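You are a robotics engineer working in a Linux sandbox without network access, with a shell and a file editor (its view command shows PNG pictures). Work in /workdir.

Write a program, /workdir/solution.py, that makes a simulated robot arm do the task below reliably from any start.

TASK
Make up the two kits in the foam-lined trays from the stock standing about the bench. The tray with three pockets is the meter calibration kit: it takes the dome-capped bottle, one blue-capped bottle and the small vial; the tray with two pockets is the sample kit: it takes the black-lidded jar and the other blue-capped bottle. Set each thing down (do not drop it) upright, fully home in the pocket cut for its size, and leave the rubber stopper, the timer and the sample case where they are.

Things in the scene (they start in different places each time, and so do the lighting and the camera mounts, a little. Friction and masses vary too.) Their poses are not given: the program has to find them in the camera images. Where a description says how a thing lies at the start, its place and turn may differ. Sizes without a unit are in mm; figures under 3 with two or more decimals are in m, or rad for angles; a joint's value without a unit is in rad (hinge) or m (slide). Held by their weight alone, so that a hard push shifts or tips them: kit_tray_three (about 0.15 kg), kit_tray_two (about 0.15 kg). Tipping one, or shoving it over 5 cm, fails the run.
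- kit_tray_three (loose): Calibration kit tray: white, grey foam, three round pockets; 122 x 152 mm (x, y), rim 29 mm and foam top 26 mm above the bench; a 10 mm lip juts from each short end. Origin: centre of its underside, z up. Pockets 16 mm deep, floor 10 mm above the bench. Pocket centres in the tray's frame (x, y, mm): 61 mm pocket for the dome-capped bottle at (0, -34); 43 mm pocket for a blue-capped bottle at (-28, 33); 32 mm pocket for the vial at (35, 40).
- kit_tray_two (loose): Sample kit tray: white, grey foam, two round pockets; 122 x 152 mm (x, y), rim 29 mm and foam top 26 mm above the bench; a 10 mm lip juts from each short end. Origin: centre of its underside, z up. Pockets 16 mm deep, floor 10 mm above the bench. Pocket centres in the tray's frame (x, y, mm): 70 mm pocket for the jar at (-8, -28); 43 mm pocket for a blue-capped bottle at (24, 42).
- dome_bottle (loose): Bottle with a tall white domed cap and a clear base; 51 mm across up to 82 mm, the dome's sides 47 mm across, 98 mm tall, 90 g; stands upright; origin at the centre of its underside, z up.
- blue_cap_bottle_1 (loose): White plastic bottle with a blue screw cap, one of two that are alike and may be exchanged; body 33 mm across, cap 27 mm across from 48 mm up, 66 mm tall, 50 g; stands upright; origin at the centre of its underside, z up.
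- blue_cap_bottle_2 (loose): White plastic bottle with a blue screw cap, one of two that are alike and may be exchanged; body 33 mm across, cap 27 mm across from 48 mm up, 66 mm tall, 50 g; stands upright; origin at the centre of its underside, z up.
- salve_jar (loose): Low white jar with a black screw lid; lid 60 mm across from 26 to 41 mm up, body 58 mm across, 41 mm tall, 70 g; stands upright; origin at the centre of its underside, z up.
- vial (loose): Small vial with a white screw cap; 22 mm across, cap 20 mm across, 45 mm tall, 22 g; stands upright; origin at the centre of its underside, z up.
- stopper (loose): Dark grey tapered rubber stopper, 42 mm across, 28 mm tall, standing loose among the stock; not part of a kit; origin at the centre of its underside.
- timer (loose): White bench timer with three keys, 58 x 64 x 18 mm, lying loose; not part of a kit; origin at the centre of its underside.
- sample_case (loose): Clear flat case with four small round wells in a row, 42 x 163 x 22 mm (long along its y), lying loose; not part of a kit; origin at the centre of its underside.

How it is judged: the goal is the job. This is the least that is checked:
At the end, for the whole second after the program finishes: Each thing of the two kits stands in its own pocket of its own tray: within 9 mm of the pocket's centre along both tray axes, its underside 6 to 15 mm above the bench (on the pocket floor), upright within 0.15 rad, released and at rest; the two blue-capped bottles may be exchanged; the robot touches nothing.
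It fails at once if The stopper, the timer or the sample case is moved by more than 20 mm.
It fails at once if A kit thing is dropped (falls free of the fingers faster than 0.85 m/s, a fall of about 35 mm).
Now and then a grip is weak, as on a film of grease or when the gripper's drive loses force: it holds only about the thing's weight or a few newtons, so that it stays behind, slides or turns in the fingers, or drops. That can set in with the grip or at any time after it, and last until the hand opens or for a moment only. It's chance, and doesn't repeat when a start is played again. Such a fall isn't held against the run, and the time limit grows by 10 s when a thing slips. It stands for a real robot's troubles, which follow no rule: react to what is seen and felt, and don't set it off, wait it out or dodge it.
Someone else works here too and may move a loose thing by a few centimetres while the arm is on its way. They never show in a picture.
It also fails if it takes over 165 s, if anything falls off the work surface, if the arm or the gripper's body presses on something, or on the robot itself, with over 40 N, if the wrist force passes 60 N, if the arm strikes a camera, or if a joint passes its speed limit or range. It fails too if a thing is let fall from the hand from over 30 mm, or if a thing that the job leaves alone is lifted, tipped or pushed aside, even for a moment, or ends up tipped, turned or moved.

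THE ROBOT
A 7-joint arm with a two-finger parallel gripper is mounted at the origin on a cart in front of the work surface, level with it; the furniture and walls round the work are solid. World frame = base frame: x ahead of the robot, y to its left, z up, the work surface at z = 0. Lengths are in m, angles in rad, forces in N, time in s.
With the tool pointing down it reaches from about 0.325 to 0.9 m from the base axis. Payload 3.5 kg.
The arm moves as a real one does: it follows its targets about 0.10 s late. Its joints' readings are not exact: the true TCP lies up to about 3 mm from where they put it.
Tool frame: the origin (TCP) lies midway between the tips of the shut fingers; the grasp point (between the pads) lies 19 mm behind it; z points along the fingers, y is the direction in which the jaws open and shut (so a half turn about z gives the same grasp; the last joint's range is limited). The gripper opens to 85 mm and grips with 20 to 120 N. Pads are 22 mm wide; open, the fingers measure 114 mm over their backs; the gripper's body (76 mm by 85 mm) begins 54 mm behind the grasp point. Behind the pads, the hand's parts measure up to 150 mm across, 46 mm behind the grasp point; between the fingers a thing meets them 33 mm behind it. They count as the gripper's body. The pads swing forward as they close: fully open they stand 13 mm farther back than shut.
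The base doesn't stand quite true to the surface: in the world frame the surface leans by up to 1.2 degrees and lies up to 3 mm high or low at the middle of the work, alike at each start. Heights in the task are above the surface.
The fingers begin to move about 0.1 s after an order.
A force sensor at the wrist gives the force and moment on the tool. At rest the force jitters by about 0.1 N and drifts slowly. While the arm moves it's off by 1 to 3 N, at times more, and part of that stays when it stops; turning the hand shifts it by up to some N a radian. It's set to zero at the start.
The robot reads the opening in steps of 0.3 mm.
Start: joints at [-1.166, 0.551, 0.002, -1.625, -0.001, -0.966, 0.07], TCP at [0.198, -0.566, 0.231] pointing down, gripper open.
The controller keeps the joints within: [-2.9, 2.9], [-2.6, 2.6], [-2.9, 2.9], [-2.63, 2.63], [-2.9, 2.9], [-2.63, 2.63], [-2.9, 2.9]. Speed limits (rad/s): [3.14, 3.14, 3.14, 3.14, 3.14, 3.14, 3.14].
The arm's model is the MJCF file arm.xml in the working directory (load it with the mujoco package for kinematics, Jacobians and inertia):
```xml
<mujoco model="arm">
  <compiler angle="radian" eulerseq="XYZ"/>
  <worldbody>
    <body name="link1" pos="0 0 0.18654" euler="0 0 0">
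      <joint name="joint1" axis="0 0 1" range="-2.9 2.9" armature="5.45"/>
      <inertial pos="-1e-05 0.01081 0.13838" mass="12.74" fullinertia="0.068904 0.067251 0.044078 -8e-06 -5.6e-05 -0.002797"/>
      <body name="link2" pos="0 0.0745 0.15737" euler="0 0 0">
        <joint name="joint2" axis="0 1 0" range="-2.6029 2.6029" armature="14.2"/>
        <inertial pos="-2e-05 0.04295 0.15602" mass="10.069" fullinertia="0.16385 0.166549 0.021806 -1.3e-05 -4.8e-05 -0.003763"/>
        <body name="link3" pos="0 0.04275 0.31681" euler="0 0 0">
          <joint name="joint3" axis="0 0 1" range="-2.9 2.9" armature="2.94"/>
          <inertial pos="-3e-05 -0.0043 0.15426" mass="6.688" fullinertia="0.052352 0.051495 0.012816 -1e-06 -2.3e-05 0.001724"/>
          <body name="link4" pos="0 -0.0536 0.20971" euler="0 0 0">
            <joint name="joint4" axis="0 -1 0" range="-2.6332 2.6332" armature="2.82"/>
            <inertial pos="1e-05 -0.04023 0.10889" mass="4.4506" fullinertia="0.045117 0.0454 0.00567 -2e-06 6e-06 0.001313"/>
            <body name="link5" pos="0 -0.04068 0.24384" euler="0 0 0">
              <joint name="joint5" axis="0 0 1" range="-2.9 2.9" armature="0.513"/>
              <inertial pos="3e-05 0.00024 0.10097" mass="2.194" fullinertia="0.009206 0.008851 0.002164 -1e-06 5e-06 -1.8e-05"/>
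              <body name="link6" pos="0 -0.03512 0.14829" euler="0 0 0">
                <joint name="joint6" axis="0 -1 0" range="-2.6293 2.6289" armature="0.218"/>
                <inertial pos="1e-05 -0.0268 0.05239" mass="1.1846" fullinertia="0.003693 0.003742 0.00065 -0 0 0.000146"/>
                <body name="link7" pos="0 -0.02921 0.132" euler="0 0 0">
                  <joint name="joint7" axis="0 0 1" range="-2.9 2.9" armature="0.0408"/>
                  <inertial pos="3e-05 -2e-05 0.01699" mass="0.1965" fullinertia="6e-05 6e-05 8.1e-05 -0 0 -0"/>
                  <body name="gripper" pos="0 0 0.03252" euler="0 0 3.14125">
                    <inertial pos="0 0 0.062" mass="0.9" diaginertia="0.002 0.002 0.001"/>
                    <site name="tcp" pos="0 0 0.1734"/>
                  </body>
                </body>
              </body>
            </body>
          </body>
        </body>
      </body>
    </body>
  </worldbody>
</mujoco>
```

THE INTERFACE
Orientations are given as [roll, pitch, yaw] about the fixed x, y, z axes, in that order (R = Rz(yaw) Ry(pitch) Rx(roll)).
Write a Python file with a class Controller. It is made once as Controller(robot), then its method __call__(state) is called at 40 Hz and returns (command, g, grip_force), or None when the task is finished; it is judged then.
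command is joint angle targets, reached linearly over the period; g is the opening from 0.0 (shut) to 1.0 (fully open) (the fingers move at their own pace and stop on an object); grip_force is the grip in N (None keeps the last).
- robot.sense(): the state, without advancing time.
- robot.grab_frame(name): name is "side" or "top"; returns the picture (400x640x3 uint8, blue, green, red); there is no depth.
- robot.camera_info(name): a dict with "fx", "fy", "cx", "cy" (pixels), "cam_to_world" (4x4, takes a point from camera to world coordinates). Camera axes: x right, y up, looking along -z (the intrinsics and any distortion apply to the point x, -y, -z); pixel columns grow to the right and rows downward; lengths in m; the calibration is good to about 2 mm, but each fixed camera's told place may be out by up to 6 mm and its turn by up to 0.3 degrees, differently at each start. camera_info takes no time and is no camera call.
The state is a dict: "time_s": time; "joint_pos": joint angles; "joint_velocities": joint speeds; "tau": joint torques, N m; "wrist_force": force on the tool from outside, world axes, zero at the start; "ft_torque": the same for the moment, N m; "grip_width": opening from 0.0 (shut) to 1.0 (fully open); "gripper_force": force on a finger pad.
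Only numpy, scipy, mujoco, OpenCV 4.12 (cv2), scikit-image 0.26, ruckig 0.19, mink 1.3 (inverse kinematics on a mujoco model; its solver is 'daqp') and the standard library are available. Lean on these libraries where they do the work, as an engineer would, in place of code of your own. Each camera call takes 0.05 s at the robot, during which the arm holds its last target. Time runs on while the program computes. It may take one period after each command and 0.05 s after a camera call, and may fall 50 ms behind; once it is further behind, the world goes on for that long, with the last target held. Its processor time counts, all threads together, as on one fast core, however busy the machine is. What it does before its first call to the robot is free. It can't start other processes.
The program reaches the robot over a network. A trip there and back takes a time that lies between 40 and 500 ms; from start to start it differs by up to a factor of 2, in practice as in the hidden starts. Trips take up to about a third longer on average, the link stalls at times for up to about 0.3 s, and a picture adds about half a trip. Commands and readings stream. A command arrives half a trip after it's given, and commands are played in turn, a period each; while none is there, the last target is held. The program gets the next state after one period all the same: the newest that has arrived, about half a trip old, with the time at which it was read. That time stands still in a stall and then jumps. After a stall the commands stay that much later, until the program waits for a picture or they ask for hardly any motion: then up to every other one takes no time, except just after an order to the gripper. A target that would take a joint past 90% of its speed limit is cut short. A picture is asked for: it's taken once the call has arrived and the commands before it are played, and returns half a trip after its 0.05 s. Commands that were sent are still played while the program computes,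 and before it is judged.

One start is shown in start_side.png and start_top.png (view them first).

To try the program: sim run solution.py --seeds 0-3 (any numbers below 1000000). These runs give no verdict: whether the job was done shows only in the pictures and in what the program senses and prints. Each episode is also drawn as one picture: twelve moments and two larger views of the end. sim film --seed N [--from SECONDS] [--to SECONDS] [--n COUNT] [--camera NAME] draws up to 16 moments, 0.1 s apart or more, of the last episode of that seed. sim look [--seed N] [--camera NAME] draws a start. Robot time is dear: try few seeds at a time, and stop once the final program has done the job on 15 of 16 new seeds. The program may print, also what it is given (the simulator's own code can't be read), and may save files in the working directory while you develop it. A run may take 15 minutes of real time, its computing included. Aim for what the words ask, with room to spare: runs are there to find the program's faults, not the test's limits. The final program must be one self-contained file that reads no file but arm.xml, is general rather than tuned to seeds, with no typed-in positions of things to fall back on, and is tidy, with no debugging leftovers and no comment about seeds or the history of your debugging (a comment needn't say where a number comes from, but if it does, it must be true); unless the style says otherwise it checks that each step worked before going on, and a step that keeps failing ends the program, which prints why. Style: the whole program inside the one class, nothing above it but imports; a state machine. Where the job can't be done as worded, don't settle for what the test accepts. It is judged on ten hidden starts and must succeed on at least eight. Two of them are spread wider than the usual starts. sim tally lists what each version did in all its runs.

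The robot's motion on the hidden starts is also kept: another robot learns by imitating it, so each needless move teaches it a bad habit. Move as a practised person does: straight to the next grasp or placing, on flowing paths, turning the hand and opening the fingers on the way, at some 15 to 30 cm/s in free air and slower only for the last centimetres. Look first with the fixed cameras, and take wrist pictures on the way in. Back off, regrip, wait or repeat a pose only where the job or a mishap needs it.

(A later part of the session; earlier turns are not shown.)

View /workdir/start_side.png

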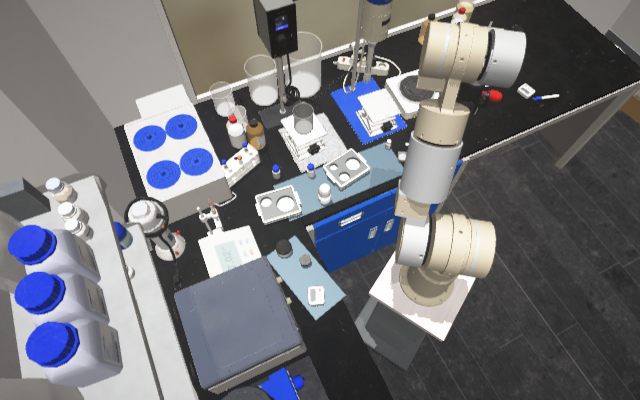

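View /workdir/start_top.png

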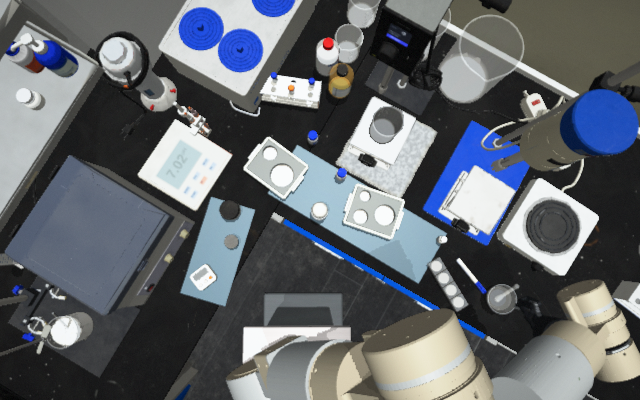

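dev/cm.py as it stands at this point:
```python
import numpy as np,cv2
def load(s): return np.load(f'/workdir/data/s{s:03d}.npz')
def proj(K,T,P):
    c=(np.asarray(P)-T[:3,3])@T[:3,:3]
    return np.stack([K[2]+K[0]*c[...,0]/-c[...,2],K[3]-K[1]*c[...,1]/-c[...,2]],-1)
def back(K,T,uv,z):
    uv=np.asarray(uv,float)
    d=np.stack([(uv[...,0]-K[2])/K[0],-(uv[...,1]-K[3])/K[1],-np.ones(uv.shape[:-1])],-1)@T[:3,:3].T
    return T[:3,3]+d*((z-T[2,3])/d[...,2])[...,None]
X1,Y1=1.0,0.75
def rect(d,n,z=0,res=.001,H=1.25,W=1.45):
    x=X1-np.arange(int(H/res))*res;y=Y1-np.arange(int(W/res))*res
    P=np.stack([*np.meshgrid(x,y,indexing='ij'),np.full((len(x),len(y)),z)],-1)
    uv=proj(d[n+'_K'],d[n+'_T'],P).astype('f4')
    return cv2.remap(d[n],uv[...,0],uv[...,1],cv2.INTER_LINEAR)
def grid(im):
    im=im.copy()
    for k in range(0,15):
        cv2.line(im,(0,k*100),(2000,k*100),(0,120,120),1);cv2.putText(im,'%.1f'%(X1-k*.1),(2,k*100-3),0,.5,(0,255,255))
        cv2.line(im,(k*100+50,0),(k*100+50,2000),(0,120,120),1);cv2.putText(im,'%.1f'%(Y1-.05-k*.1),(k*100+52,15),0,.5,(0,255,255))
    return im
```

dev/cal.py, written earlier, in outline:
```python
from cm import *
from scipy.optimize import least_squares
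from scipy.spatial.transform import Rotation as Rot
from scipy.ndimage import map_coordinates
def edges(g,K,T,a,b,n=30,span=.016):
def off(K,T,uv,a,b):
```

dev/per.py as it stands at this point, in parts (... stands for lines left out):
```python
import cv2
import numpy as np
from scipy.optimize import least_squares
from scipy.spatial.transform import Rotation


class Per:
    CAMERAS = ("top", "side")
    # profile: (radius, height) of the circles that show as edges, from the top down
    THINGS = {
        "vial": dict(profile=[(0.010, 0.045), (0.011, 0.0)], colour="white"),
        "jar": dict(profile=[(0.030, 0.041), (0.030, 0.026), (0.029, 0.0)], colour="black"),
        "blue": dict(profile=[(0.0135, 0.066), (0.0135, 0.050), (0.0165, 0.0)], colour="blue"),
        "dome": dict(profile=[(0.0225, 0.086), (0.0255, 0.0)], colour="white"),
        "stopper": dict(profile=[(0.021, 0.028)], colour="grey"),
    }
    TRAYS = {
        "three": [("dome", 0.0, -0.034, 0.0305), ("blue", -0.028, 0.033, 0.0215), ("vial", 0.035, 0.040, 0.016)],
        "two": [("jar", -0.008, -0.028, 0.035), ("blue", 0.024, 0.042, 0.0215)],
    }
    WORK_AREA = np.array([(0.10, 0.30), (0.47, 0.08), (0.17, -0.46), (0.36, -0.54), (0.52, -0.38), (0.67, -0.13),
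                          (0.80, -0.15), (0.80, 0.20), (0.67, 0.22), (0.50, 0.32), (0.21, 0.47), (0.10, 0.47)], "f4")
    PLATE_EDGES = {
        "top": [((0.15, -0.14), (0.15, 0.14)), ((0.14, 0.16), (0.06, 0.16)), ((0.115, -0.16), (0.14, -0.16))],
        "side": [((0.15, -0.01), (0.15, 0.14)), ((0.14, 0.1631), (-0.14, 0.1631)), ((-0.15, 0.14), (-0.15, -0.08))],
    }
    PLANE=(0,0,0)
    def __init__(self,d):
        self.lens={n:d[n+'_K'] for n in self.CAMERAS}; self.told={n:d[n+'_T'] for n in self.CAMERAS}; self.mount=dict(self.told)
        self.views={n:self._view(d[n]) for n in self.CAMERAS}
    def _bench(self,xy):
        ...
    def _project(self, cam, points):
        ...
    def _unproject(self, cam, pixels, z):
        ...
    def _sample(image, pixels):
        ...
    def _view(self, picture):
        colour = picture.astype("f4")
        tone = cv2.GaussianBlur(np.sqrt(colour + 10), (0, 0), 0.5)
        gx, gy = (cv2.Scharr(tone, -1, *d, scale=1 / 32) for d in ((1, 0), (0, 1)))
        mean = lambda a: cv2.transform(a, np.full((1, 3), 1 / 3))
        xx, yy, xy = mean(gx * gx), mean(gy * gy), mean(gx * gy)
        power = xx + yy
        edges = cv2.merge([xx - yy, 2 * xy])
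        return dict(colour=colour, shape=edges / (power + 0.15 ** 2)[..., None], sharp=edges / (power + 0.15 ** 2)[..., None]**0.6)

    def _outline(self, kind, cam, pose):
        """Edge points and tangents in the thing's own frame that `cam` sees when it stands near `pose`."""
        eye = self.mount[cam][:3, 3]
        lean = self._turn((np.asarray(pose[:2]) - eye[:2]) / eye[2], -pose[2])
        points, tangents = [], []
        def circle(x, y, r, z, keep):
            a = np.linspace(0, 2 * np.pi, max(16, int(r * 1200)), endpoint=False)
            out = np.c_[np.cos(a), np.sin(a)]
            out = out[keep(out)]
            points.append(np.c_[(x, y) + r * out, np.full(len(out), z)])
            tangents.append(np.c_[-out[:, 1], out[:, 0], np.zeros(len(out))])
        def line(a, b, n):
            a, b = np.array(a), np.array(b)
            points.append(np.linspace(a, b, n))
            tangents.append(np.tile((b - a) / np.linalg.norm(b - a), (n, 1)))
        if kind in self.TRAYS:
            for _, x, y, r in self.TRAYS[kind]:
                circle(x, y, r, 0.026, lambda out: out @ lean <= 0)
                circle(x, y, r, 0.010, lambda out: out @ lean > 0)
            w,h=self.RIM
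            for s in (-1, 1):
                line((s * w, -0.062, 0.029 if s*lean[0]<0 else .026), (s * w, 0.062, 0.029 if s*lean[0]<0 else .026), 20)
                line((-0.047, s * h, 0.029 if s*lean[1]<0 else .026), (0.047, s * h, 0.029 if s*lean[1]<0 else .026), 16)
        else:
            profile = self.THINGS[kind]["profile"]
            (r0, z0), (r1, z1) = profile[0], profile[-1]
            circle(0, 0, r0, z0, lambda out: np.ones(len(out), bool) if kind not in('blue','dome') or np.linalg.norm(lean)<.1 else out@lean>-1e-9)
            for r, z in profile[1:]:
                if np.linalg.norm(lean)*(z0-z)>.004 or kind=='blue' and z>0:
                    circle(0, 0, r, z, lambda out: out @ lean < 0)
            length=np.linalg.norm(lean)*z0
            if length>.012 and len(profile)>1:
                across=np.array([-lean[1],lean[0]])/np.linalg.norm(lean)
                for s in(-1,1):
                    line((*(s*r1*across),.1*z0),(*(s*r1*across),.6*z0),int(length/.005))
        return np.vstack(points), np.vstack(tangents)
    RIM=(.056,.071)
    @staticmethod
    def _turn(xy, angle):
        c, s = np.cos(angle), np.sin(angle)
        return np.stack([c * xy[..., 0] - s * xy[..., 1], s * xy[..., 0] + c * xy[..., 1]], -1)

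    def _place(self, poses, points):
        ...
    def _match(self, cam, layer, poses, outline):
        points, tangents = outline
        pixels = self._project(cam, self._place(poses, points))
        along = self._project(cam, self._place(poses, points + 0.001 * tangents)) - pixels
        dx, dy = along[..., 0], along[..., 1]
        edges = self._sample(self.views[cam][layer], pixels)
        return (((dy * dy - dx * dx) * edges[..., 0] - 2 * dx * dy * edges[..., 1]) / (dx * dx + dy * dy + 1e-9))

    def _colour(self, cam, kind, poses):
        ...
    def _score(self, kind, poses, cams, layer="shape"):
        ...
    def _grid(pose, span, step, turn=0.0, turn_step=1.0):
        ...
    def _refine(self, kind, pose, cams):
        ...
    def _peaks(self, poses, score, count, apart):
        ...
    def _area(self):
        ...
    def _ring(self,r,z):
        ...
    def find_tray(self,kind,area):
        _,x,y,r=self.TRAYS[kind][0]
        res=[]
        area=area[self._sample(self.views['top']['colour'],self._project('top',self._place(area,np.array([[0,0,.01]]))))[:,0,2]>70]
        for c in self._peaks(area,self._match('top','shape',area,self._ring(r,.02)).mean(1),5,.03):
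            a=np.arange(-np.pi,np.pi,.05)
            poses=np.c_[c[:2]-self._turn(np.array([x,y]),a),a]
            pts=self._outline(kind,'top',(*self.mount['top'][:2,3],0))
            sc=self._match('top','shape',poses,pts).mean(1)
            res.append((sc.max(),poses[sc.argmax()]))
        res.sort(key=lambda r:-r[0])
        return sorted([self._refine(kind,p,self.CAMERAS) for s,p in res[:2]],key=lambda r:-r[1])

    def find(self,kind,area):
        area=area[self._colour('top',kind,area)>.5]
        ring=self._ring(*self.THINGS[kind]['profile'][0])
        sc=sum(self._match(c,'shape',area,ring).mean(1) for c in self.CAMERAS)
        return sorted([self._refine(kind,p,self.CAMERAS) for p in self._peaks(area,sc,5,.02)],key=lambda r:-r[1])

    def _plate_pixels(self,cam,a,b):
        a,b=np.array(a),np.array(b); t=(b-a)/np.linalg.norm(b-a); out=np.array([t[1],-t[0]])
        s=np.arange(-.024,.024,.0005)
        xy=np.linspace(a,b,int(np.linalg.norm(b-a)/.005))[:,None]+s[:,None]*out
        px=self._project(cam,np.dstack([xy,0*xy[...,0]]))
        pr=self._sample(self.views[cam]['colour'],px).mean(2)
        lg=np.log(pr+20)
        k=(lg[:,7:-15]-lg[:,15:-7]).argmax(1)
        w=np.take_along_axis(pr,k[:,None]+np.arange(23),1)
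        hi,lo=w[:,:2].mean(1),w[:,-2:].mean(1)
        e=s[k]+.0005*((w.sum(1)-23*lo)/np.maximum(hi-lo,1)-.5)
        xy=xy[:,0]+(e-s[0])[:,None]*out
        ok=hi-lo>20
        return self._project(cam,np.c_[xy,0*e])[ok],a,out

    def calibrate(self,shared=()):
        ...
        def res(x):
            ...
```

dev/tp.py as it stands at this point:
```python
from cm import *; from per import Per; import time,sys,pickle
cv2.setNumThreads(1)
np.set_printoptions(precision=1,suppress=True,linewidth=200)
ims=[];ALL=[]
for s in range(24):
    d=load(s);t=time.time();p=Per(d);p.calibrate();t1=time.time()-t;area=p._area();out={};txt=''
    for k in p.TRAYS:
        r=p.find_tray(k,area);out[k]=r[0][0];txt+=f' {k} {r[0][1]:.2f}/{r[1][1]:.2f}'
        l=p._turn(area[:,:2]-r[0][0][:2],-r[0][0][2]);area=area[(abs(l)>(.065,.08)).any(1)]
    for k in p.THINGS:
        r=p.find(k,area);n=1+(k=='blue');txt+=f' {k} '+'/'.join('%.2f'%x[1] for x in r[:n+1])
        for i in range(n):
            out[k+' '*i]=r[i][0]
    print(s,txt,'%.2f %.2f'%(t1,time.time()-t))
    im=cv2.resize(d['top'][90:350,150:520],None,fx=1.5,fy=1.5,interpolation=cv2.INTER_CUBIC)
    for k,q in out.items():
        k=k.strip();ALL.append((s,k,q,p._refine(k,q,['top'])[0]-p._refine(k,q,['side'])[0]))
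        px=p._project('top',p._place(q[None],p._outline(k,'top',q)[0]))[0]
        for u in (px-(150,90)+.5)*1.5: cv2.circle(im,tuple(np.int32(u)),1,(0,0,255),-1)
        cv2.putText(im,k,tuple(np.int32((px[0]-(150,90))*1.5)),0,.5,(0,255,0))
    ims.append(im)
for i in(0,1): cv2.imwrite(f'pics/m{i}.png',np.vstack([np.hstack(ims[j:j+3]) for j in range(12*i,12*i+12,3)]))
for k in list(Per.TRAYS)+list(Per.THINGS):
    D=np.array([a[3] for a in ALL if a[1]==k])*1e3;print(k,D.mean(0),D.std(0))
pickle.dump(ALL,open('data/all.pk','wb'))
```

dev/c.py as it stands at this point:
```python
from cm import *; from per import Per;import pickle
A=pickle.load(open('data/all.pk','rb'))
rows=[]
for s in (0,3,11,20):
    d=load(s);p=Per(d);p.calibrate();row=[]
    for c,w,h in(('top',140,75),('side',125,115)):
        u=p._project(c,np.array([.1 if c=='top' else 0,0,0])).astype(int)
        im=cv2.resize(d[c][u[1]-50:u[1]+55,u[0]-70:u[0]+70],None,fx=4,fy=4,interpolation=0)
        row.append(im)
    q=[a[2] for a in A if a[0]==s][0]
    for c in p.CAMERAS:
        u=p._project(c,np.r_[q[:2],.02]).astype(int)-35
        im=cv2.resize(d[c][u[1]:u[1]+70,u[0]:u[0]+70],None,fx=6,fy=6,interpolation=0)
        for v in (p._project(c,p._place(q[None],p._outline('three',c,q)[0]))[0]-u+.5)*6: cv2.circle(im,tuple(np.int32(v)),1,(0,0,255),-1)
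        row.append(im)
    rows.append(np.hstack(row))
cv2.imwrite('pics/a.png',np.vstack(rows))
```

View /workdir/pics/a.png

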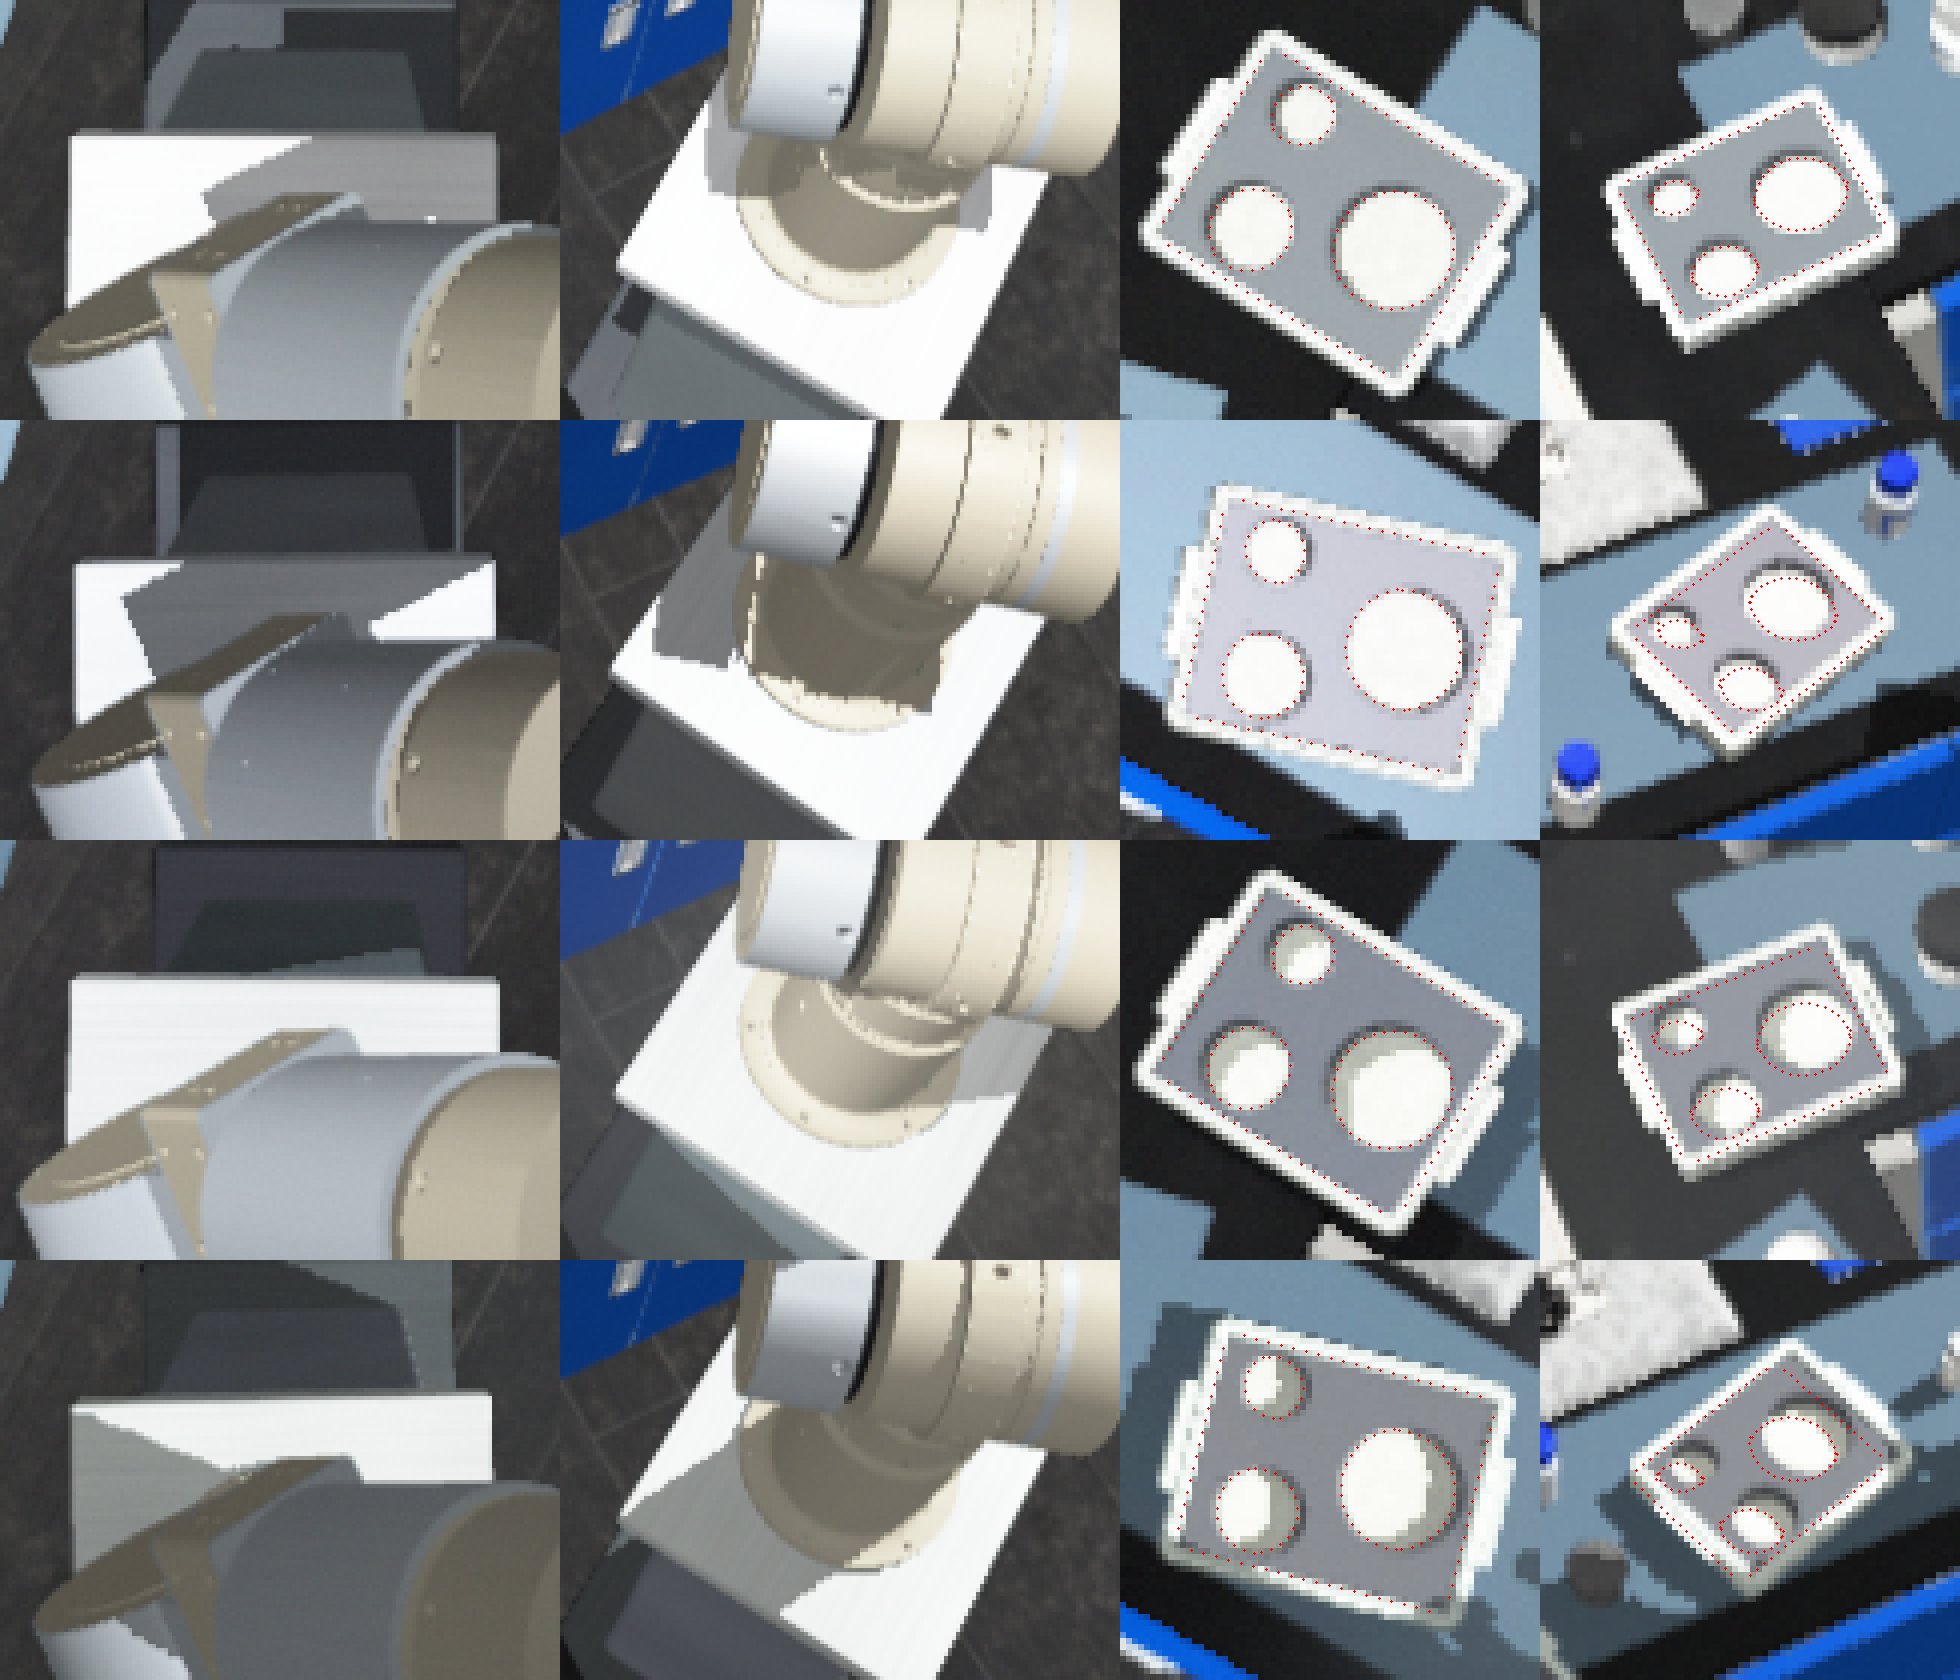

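```bash
cd /workdir; python - <<'E'
s=open('dev/per.py').read()
s=s[:s.index("    def _plate_pixels")]+'''    def _plate_edge(self, cam, a, b):
        a, b = np.array(a), np.array(b)
        length = np.linalg.norm(b - a)
        out = self._turn((b - a) / length, -np.pi / 2)
        along, across = np.linspace(0, 1, int(length / 0.003)), np.arange(-0.026, 0.026, 0.0005)
        xy = (a + along[:, None] * (b - a))[:, None] + across[:, None] * out
        strips = self._sample(self.views[cam]["colour"], self._project(cam, np.dstack([xy, 0 * xy[..., 0]]))).mean(2)
        start = (1 / (strips[:, 14:-6] + 20) - 1 / (strips[:, 6:-14] + 20)).argmax(1)
        step = np.take_along_axis(strips, start[:, None] + np.arange(21), 1)
        high, low = step[:, :2].mean(1), step[:, -2:].mean(1)
        edge = across[start] + 0.0005 * ((step.sum(1) - 21 * low) / np.maximum(high - low, 1) - 0.5)
        good = (high - low > 25) & (step.max(1) < high + 10) 
        if good.sum() < 5: return None
        along,edge=along[good],edge[good]
        slope,offset=siegelslopes(edge,along)
        keep=abs(edge-offset-slope*along)<.0012
        if keep.sum()<5: return None
        along,edge=along[keep],edge[keep]
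        ends=along[[0,-1]]
        xy = a + ends[:, None] * (b - a) + np.polyval(np.polyfit(along,edge,1),ends)[:, None] * out
        return self._project(cam, np.c_[xy, (0, 0)]), a, out

    def calibrate(self,shared=()):
        if not shared: self.plate={c:[(*e,tol) for a,b,tol in self.PLATE_EDGES[c] if (e:=self._plate_edge(c,a,b))] for c in self.CAMERAS}
        def res(x):
            r=[x]
            for c,e in zip(self.CAMERAS,x.reshape(2,6)):
                m=self.told[c].copy(); m[:3,3]+=.003*e[:3]; m[:3,:3]=Rotation.from_rotvec(.002*e[3:]).as_matrix()@m[:3,:3]; self.mount[c]=m
                for px,a,out,tol in self.plate[c]:
                    o=(self._unproject(c,px,0)-a)@out
                    r.append([o.mean()/tol,(o[1]-o[0])/(tol+.0002)])
            r+=[(self._unproject('top',t,z)-self._unproject('side',s,z))/tol for t,s,z,tol in shared]
            return np.concatenate(r)
        res(least_squares(res,np.zeros(12),loss='soft_l1',f_scale=2,xtol=1e-3,ftol=1e-4).x)

    def share(self,items):
        sh=[]
        for k,q in items:
            z=self._bench(q[:2])+(.026 if k in self.TRAYS else self.THINGS[k]['profile'][0][1])
            sh.append((*[self._project(c,np.r_[self._refine(k,q,[c])[0][:2],z]) for c in self.CAMERAS],z,.0005 if k in self.TRAYS else .001))
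        self.calibrate(sh)
'''
s=s.replace("from scipy.spatial","from scipy.stats import siegelslopes\nfrom scipy.spatial")
s=s.replace('''[((0.15, -0.14), (0.15, 0.14)), ((0.14, 0.16), (0.06, 0.16)), ((0.115, -0.16), (0.14, -0.16))]''','''[((0.151, -0.14), (0.151, 0.14),.001), ((0.135, 0.16), (0.06, 0.16),.0005), ((0.10, -0.16), (0.135, -0.16),.0006)]''')
s=s.replace('''[((0.15, -0.01), (0.15, 0.14)), ((0.14, 0.1631), (-0.14, 0.1631)), ((-0.15, 0.14), (-0.15, -0.08))]''','''[((0.15, -0.01), (0.15, 0.14),.0004), ((0.135, 0.163), (-0.135, 0.163),.002), ((-0.15, 0.14), (-0.15, -0.08),.0004)]''')
s=s.replace("RIM=(.056,.071)","RIM=(.0555,.0705)")
s=s.replace("line((s * w, -0.062, 0.029 if s*lean[0]<0 else .026), (s * w, 0.062, 0.029 if s*lean[0]<0 else .026), 20)","line((s * w, s*0.062, 0.029 if s*lean[0]<0 else .026), (s * w, -s*0.062, 0.029 if s*lean[0]<0 else .026), 20)")
s=s.replace("line((-0.047, s * h, 0.029 if s*lean[1]<0 else .026), (0.047, s * h,","line((-s*0.047, s * h, 0.029 if s*lean[1]<0 else .026), (s*0.047, s * h,")
s=s.replace("        return dict(colour=colour,","        slope=cv2.merge([gx[...,2],gy[...,2]])\n        return dict(signed=slope/np.sqrt((slope**2).sum(2,keepdims=True)+.4**2),colour=colour,")
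s=s.replace("        return (((dy * dy","        if layer=='signed': return (dy*edges[...,0]-dx*edges[...,1])/np.hypot(dx,dy)\n        return (((dy * dy")
s=s.replace("        total = 0\n","        total = 0\n        if kind in self.TRAYS: layer='signed'\n")
s=s.replace("self._match('top','shape',area,self._ring(r,.02))","self._match('top','signed',area,self._ring(r,.02))").replace("sc=self._match('top','shape',poses,pts)","sc=self._match('top','signed',poses,pts)")
open('dev/per.py','w').write(s)
s=open('dev/tp.py').read()
s=s.replace("    for k in p.THINGS:","    pre=np.r_[tuple((p._refine(k,q,['top'])[0]-p._refine(k,q,['side'])[0])[:2]*1e3 for k,q in out.items())];p.share(out.items());out={k:p._refine(k,q,p.CAMERAS)[0] for k,q in out.items()}\n    for k in p.THINGS:").replace("print(s,txt,","print(s,txt,pre,")
s=s.replace("    ims.append(im)","    ims.append(im);MO[s]=dict(p.mount)").replace("ALL=[]","ALL=[];MO={}")+"pickle.dump(MO,open('data/mo.pk','wb'))\n"
open('dev/tp.py','w').write(s)
E
OMP_NUM_THREADS=1 python dev/tp.py
cat > dev/c.py <<'E'
from cm import *; from per import Per;import pickle
A=pickle.load(open('data/all.pk','rb'));MO=pickle.load(open('data/mo.pk','rb'))
rows=[]
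for s in (0,3,5,11,15,20,22):
    d=load(s);p=Per(d);p.mount=MO[s];row=[]
    for k in('vial','jar','blue','dome'):
      q=[a[2] for a in A if a[0]==s and a[1]==k][0]
      for c in p.CAMERAS:
        u=p._project(c,np.r_[q[:2],.035]).astype(int)-15
        im=cv2.resize(d[c][u[1]:u[1]+30,u[0]:u[0]+30],None,fx=8,fy=8,interpolation=0)
        for v in (p._project(c,p._place(q[None],p._outline(k,c,q)[0]))[0]-u+.5)*8: cv2.circle(im,tuple(np.int32(v)),1,(0,0,255),-1)
        row.append(im)
    rows.append(np.hstack(row))
cv2.imwrite('pics/a.png',np.vstack(rows))
E
python dev/c.py
```

View /workdir/pics/a.png

```text
0  three 0.86/0.33 two 0.93/0.18 vial 0.74/0.39 jar 0.69/0.30 blue 0.71/0.61/0.14 dome 0.86/0.18 stopper 0.90/0.45 [ 3.  -1.7 -2.   1.8] 0.10 0.81
1  three 0.81/0.18 two 0.90/0.22 vial 0.73/0.39 jar 0.83/0.64 blue 0.88/0.67/0.18 dome 0.75/0.38 stopper 0.68/0.42 [-3.8  5.5 -1.   1.7] 0.09 0.80
2  three 0.80/0.39 two 0.91/0.28 vial 0.73/0.36 jar 0.70/0.33 blue 0.75/0.63/-0.16 dome 0.88/0.16 stopper 0.61/0.41 [ 3.  -0.3  1.1  1.7] 0.08 0.80
3  three 0.72/0.21 two 0.76/0.17 vial 0.71/0.38 jar 0.54/0.28 blue 0.72/0.66/0.16 dome 0.61/0.12 stopper 0.74/0.44 [-4.8  1.8 -3.2 -2.2] 0.08 0.81
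4  three 0.63/0.18 two 0.85/0.32 vial 0.82/0.40 jar 0.73/0.33 blue 0.76/0.71/0.16 dome 0.73/0.23 stopper 0.67/0.42 [ 2.3 -7.2 -0.8 -4. ] 0.07 0.73
5  three 0.78/0.19 two 0.73/0.16 vial 0.53/0.27 jar 0.59/0.23 blue 0.75/0.60/0.16 dome 0.73/0.34 stopper 0.96/0.41 [-1.3 -1.5  0.3 -4.8] 0.09 0.90
6  three 0.83/0.17 two 0.86/0.23 vial 0.71/0.36 jar 0.46/0.31 blue 0.73/0.72/-0.20 dome 0.63/0.18 stopper 0.72/0.42 [ 1.5 -0.3  1.4  1.2] 0.10 0.82
7  three 0.92/0.20 two 0.92/0.19 vial 0.71/0.36 jar 0.62/0.21 blue 0.78/0.77/0.15 dome 0.62/0.35 stopper 0.70/0.46 [-1.8  0.3 -0.5 -2. ] 0.09 0.81
8  three 0.27/0.19 two 0.64/0.22 vial 0.58/0.36 jar 0.83/0.27 blue 0.86/0.76/0.15 dome 0.66/0.22 stopper 0.69/0.41 [-4.3  7.5 -2.8  5.5] 0.08 0.76
9  three 0.70/0.23 two 0.23/0.18 vial 0.65/0.37 jar 0.76/0.24 blue 0.69/0.55/-0.17 dome 0.27/0.20 stopper 0.49/0.43 [-0.3 -2.7  1.6  8.5] 0.08 0.88
10  three 0.90/0.18 two 0.83/0.18 vial 0.68/0.31 jar 0.63/0.21 blue 0.86/0.62/0.16 dome 0.81/0.43 stopper 0.64/0.41 [ 0.   1.  -0.8  4.7] 0.09 0.87
11  three 0.88/0.46 two 0.81/0.23 vial 0.69/0.35 jar 0.76/0.32 blue 0.78/0.73/0.19 dome 0.87/0.19 stopper 0.65/0.42 [-3.   1.3 -4.5  4.8] 0.08 0.79
12  three 0.85/0.27 two 0.75/0.13 vial 0.67/0.41 jar 0.90/0.55 blue 0.84/0.75/-0.12 dome 0.75/0.37 stopper 0.69/0.46 [-3.7 -3.2 -0.3 -6.7] 0.09 0.68
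13  three 0.88/0.30 two 0.87/0.22 vial 0.88/0.32 jar 0.73/0.26 blue 0.89/0.62/0.12 dome 0.82/0.35 stopper 0.71/0.40 [-3.  -2.  -1.1 -3.7] 0.07 0.87
14  three 0.88/0.32 two 0.92/0.29 vial 0.59/0.35 jar 0.66/0.24 blue 0.79/0.70/0.17 dome 0.83/0.14 stopper 0.57/0.39 [ 0.6  0.8  0.6 -1.2] 0.08 0.75
15  three 0.75/0.31 two 0.69/0.23 vial 0.59/0.28 jar 0.50/0.30 blue 0.77/0.62/0.14 dome 0.70/0.41 stopper 0.67/0.41 [ 2.   1.2 -0.3  4. ] 0.05 0.66
16  three 0.87/0.18 two 0.82/0.23 vial 0.70/0.42 jar 0.75/0.21 blue 0.88/0.75/0.17 dome 0.69/0.34 stopper 0.97/0.43 [ 0.   0.3  2.  -2. ] 0.07 0.57
17  three 0.89/0.32 two 0.92/0.34 vial 0.82/0.32 jar 0.74/0.46 blue 0.88/0.63/0.18 dome 0.56/0.19 stopper 0.72/0.42 [ 0.5 -0.6 -0.6  1.7] 0.06 0.60
18  three 0.78/0.47 two 0.87/0.23 vial 0.66/0.40 jar 0.89/0.26 blue 0.87/0.62/0.16 dome 0.65/0.24 stopper 0.73/0.45 [-4.2  3.7 -2.5  0.3] 0.05 0.55
19  three 0.78/0.33 two 0.91/0.22 vial 0.88/0.38 jar 0.88/0.68 blue 0.79/0.79/0.19 dome 0.63/0.13 stopper 0.66/0.48 [-0.5  6.6  0.3  3.2] 0.06 0.58
20  three 0.76/0.24 two 0.81/0.27 vial 0.64/0.39 jar 0.88/0.36 blue 0.85/0.60/0.18 dome 0.97/0.45 stopper 0.62/0.39 [0.8 6.3 1.9 4.5] 0.06 0.77
21  three 0.81/0.27 two 0.77/0.24 vial 0.84/0.39 jar 0.77/0.28 blue 0.77/0.70/0.16 dome 0.69/0.21 stopper 0.56/0.44 [3.  3.  1.  5.2] 0.06 0.77
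22  three 0.86/0.19 two 0.77/0.15 vial 0.71/0.46 jar 0.69/0.35 blue 0.78/0.63/0.11 dome 0.73/0.16 stopper 0.66/0.49 [-0.8 -1.9  2.  -4.8] 0.06 0.62
23  three 0.33/0.22 two 0.32/0.21 vial 0.60/0.29 jar 0.68/0.29 blue 0.77/0.74/-0.16 dome 0.93/0.53 stopper 0.66/0.36 [ 0.7  5.6  3.  -2. ] 0.06 0.68
three [-0.  -0.  -5.5] [ 0.6  0.9 13.4]
two [ 0.3  0.3 -7.9] [ 0.4  1.7 13.3]
vial [-0.7  1.4  0. ] [2.1 1.6 0. ]
jar [ 0.7 -3.2  0. ] [1.8 2.8 0. ]
blue [0.3 0.1 0. ] [1.6 2.  0. ]
dome [-0.7  0.9  0. ] [2.3 3.2 0. ]
stopper [ 0.4 -0.1  0. ] [2.  3.3 0. ]
```

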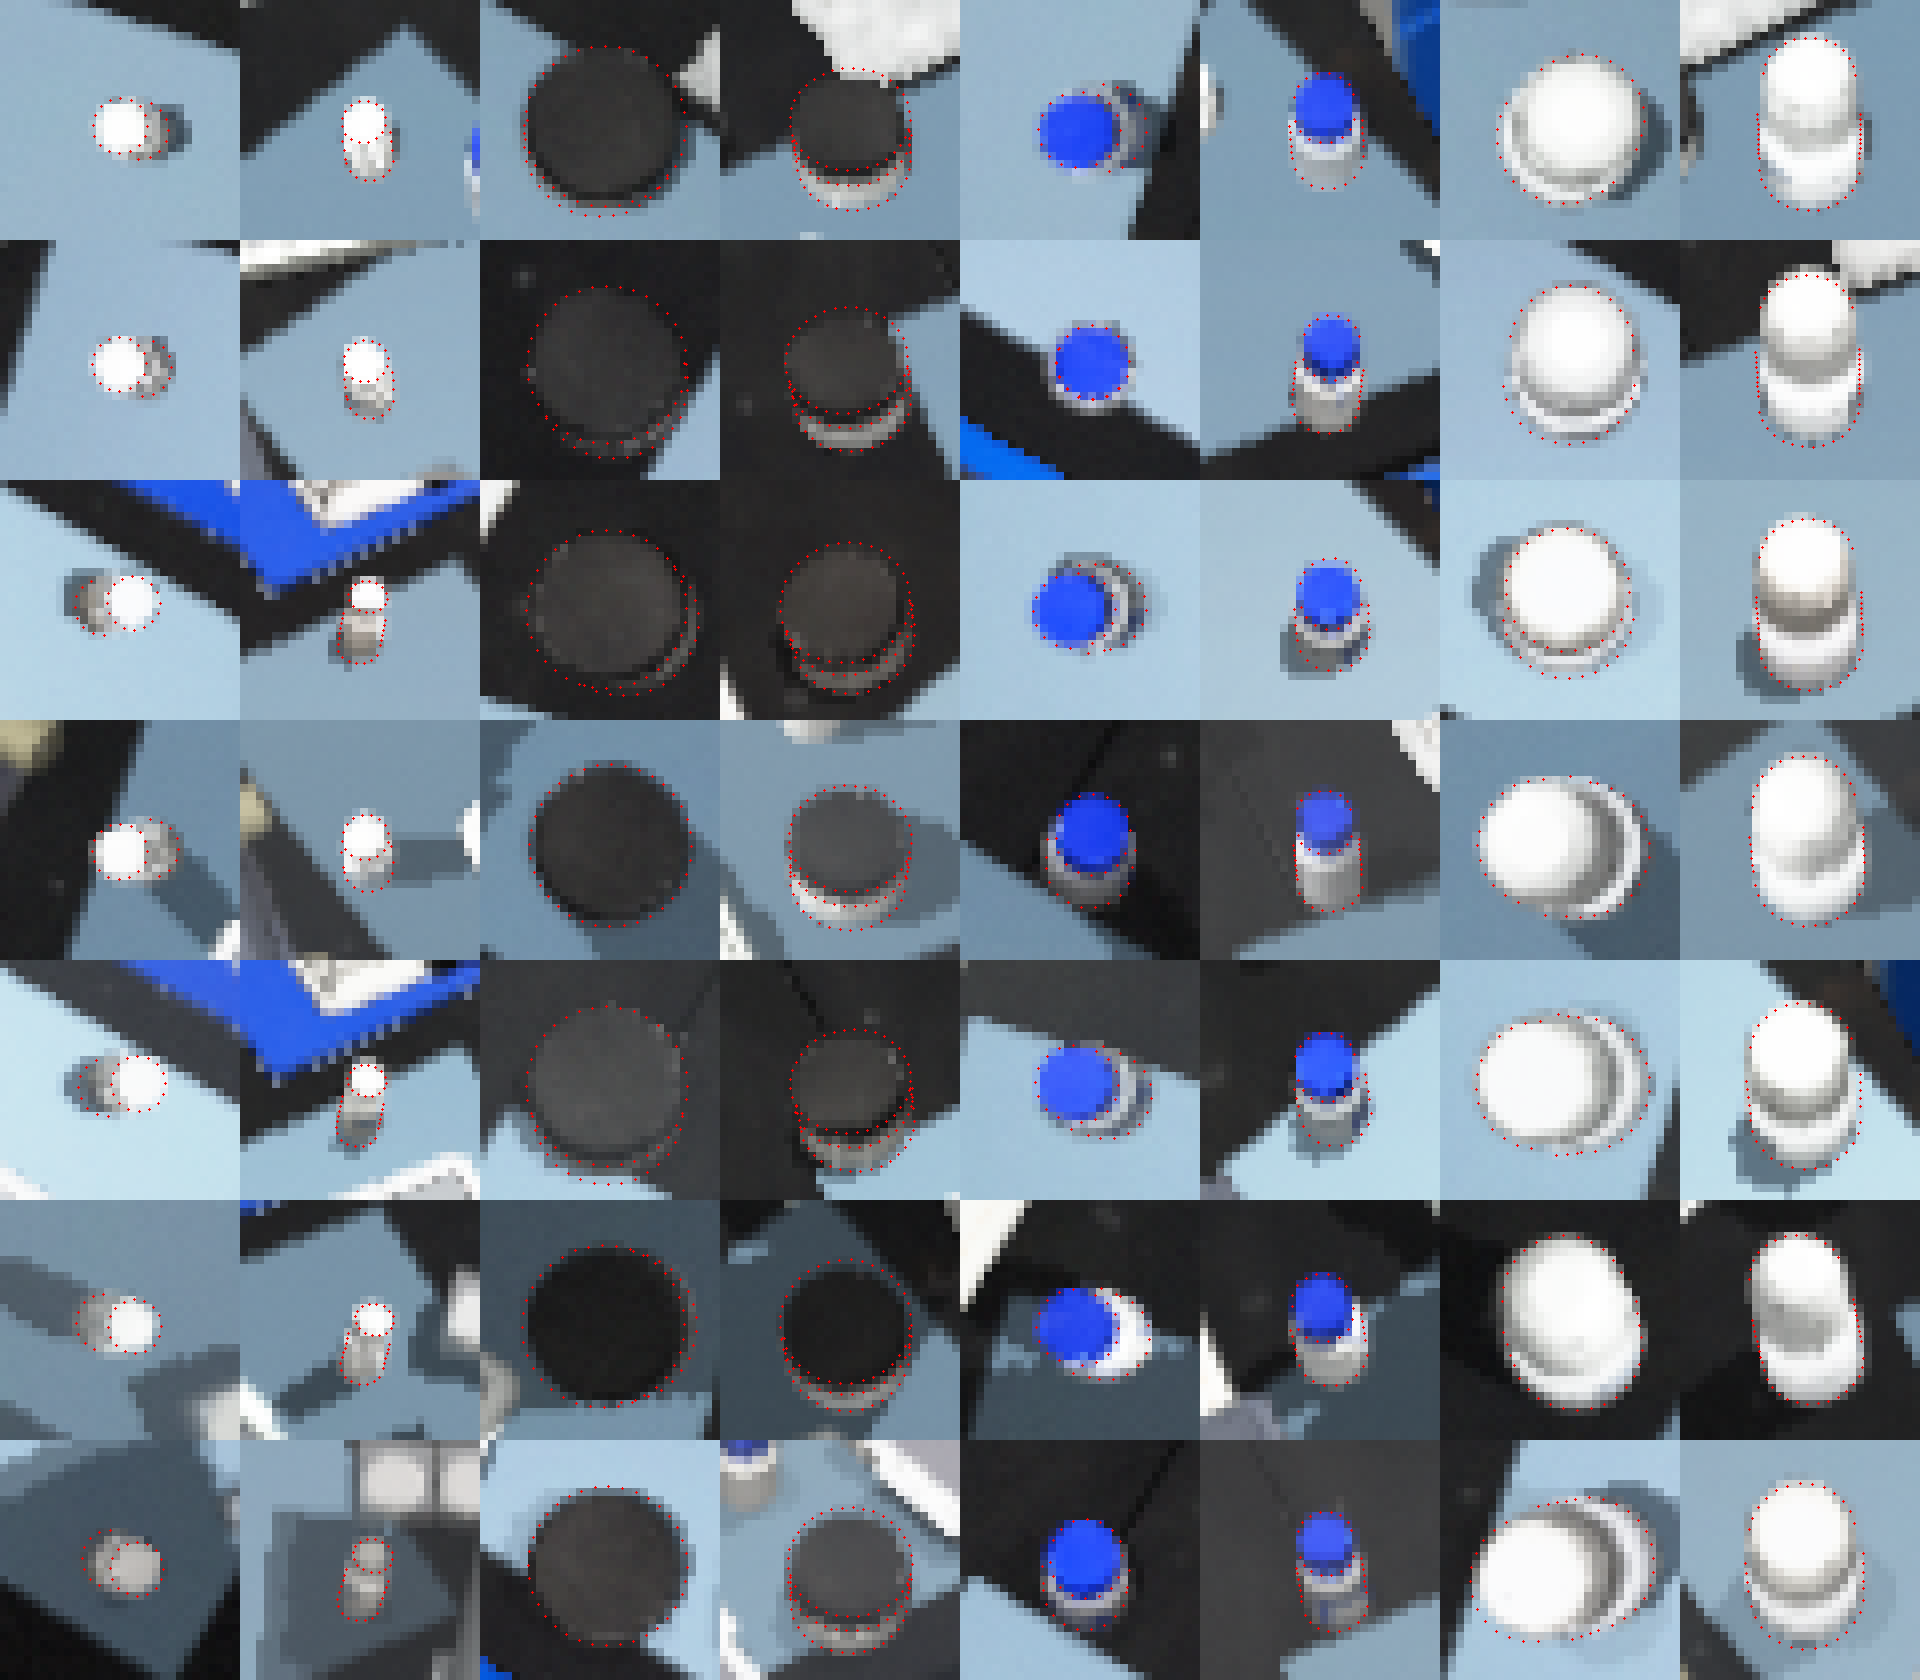

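```bash
cd /workdir; cat > dev/d.py <<'E'
from cm import *; from per import Per;import pickle
from cal import MAT,edges,off
np.set_printoptions(precision=1,suppress=True,linewidth=220)
A=pickle.load(open('data/all.pk','rb'));MO=pickle.load(open('data/mo.pk','rb'))
R=[];S=[];raw=[]
for s in range(24):
    d=load(s);p=Per(d);p.calibrate();r=[];r2=[]
    for c in p.CAMERAS:
        g=d[c][...,0].astype('f4');K=p.lens[c]
        m=[edges(g,K,MO[s][c],*l,span=.014) for l in MAT]
        r+=[np.median(off(K,p.mount[c],u,*l))*1e3 for u,l in zip(m,MAT)]
        r2+=[np.median(off(K,MO[s][c],u,*l))*1e3 for u,l in zip(m,MAT)]
    R.append(r);S.append(r2)
    p.mount=p.told
    raw.append(np.concatenate([(p._unproject(c,px,0)-a)@o*1e3 for c in p.CAMERAS for px,a,o,t in p.plate[c]]))
R=np.array(R);S=np.array(S)
for s in range(24): print(s,(R-np.nanmedian(R,0))[s],raw[s])
print(np.nanmedian(R,0),np.nanstd(R,0),np.nanstd(S,0),sep='\n')
E
python dev/d.py
```

```text
0 [-0.5 -0.1 -0.8  0.8 -0.4  0.8  1.7 -0.8  0.7 -2.6  2.   0.3 -1.3  0.1] [ 6.3  3.6  0.7  2.2 -2.4 -2.4 -5.2 -5.5 12.8 11.1  3.7  4.1]
1 [-2.5  2.  -0.9  0.7  1.9 -2.   2.   0.  -1.1 -3.4  3.1 -0.9  0.3  3. ] [-0.3 -1.4  6.8  5.3 -8.6 -8.9 -1.9 -1.3  3.3  2.  -0.3  1.1]
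2 [ 1.3 -1.2  0.3 -0.2 -0.6  1.5  0.3 -0.  -0.7 -1.6  1.3  0.6 -0.   1.3] [  3.2   4.5   1.9   2.3  -2.3  -2.8   8.8   8.5  14.7  14.1 -10.8 -11.1]
3 [-2.7  3.  -0.9  0.8  3.5 -3.2  1.7  0.5 -1.2  2.  -1.9  0.2  0.1 -0.2] [ 2.9  3.7 -5.9 -5.6  5.4  5.5 -0.4  1.1 -4.4 -4.6 -1.8 -0.7]
4 [-0.4  0.3 -1.4  1.  -1.7  1.4  1.1 -2.5  2.   2.1 -2.7  1.3 -2.2 -5.1] [-6.4 -2.9  3.   1.8 -5.2 -5.5 -2.2 -1.6  0.5 -0.8  0.2  0.3]
5 [ 0.3 -0.4 -0.3  0.2 -1.5  1.1 -0.2  0.   1.2  2.6 -2.8  0.8 -0.3 -3.7] [-1.4  0.1 -0.9  0.5 -2.2 -2.2 -0.5 -1.1  0.4 -0.6 -0.7 -0.3]
6 [ 0.3 -0.7  1.  -1.1 -0.1  0.1 -0.2 -1.9  1.4  1.9 -1.6 -0.2  0.1 -0.1] [-0.3  0.2 -4.5 -4.1  2.   3.   3.4  3.6  4.   4.5 -4.4 -3.9]
7 [ 0.5  0.   1.3 -0.9  1.2 -0.7 -0.2  0.2  0.3  2.9 -3.   1.4 -0.7 -3.1] [ 3.5  2.8 -3.  -2.1  0.4 -1.2 -0.9 -0.6  1.9  0.2 -0.6 -1. ]
8 [-1.1  0.9 -0.1  0.4  0.5 -0.1  1.8  0.5 -3.1 -3.9  3.8 -1.5  1.2  3.3] [ 1.  -0.2 -2.2 -2.2  2.1 -0.2 -3.5 -2.6 -3.7 -5.   2.2  3.5]
9 [ 0.1  0.2 -0.1 -0.  -1.3  0.3 -0.4 -5.2  2.9  3.5 -3.8  2.1 -2.8 -5.3] [ 6.7  7.4  1.8  3.4 -0.7 -1.2  8.6  6.7 -1.3 -2.4]
10 [-0.7 -0.   0.5 -0.6  0.9 -0.8 -1.2 -0.1 -2.1 -1.8  1.  -0.8  0.7  0.9] [-1.9  4.2  1.2  2.9 -4.7 -4.1 -2.  -2.6 15.7 14.1  0.7  1. ]
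11 [-3.1  2.9 -1.1  0.9  3.8 -3.4  2.1  2.2 -2.  -2.4  2.1 -0.4  0.3  2. ] [-3.7 -4.3 -3.  -1.4 -0.1 -0.2  8.3  7.4  6.8  3.  -8.5 -9.1]
12 [-1.6  2.4 -1.   0.8  0.1 -0.6  2.3 -2.2  0.9  3.3 -3.4  1.5 -1.6 -4.3] [ 2.3  3.4  5.1  3.6 -6.6 -6.2 -0.9 -0.7  1.3 -0.6  0.3  0.3]
13 [-1.8  1.8 -0.7  0.5  1.8 -2.3  2.1 -2.   1.4  2.4 -2.4  0.4 -1.  -2.7] [ 5.9  8.7  2.2  1.9 -3.8 -3.1 -6.7 -6.7 -1.1 -2.2  6.2  6.5]
14 [-0.   0.   1.  -1.3  1.7 -1.5 -2.1 -1.   1.1  2.4 -2.9  1.1 -1.1 -3.1] [-4.6  0.1  3.9  4.2 -5.1 -5.2  3.   2.4 -2.1 -3.6 -4.8 -4.9]
15 [ 1.  -0.6  1.5 -1.2  0.3  0.7 -0.7  1.8 -0.3 -0.9  1.4 -0.4  0.8  1. ] [-0.4 -2.2  1.1  0.8 -3.5 -3.4 -5.8 -5.7  8.4  6.2  3.8  4.9]
16 [ 1.6 -1.4  0.4 -0.4 -0.8  1.   0.1 -0.1  1.2  1.5 -1.7  0.6 -0.8 -2.4] [-5.4 -2.8 -5.3 -5.8  3.9  3.6  4.6  4.5 -5.2 -5.9 -6.  -5.3]
17 [ 0.  -0.6  0.1 -0.3 -0.6  0.9 -0.3  0.1  0.4  0.7 -0.6  0.5  0.  -0.3] [-6.3 -5.1  2.8  1.6 -5.  -3.8 -2.9 -3.1 -6.8 -7.7  2.5  2. ]
18 [-2.6  2.1 -0.2  0.1  2.7 -2.6  0.3  2.4 -1.9 -0.7  0.6 -0.7  0.9  0.2] [ 4.9  6.9  3.2  3.2 -6.7 -7.1 -2.3 -1.6 12.1  9.5  0.3  0.1]
19 [ 0.7 -0.5  0.2 -0.9 -0.3 -0.4 -2.9 -1.1 -2.9 -2.3  1.9 -0.9  1.3  2. ] [ 2.9  3.9  5.   4.8 -7.1 -6.4  6.1  5.5  7.8  5.9 -7.6 -7.8]
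20 [ 1.7 -1.7  1.1 -1.4 -0.7  1.6 -1.3  1.7 -2.9 -3.5  3.2 -1.2  0.8  3.5] [-4.7 -3.8 -8.  -7.3  6.7  7.6  6.1  5.6  0.8 -1.3 -6.8 -7.3]
21 [ 3.1 -2.   2.4 -1.8 -1.   2.4  0.1  2.4 -2.8 -2.6  2.5 -1.   1.   2.7] [  2.5   3.2   4.9   5.   -7.6  -6.2 -10.  -10.    6.9   4.7   7.    8.1]
22 [ 1.  -0.3  0.5  0.  -1.7  1.9 -0.1 -1.4  0.4  2.4 -2.8 -0.9 -0.5 -3.6] [-3.5 -1.1 -0.8 -2.   0.2  0.5 -5.7 -5.   0.2 -0.7  3.9  4.1]
23 [-1.9  0.7 -2.2  1.9  1.  -0.6 -2.6  1.8 -0.6 -3.5  2.8 -0.5 -0.2  1.8] [ 4.   5.1 -1.  -1.5 -0.5  0.3 -2.1 -2.7  6.4  4.8  1.6  1.4]
[ 3.3  2.6  1.7  2.2  2.4  0.5  2.9  4.9  1.2  2.   2.4  3.1 -0.   5.6]
[1.6 1.4 1.  0.9 1.6 1.6 1.5 1.8 1.7 2.5 2.5 0.9 1.  2.7]
[0.8 0.6 0.8 0.7 1.6 1.1 1.  1.3 0.7 1.3 1.2 0.7 0.7 1.1]
```

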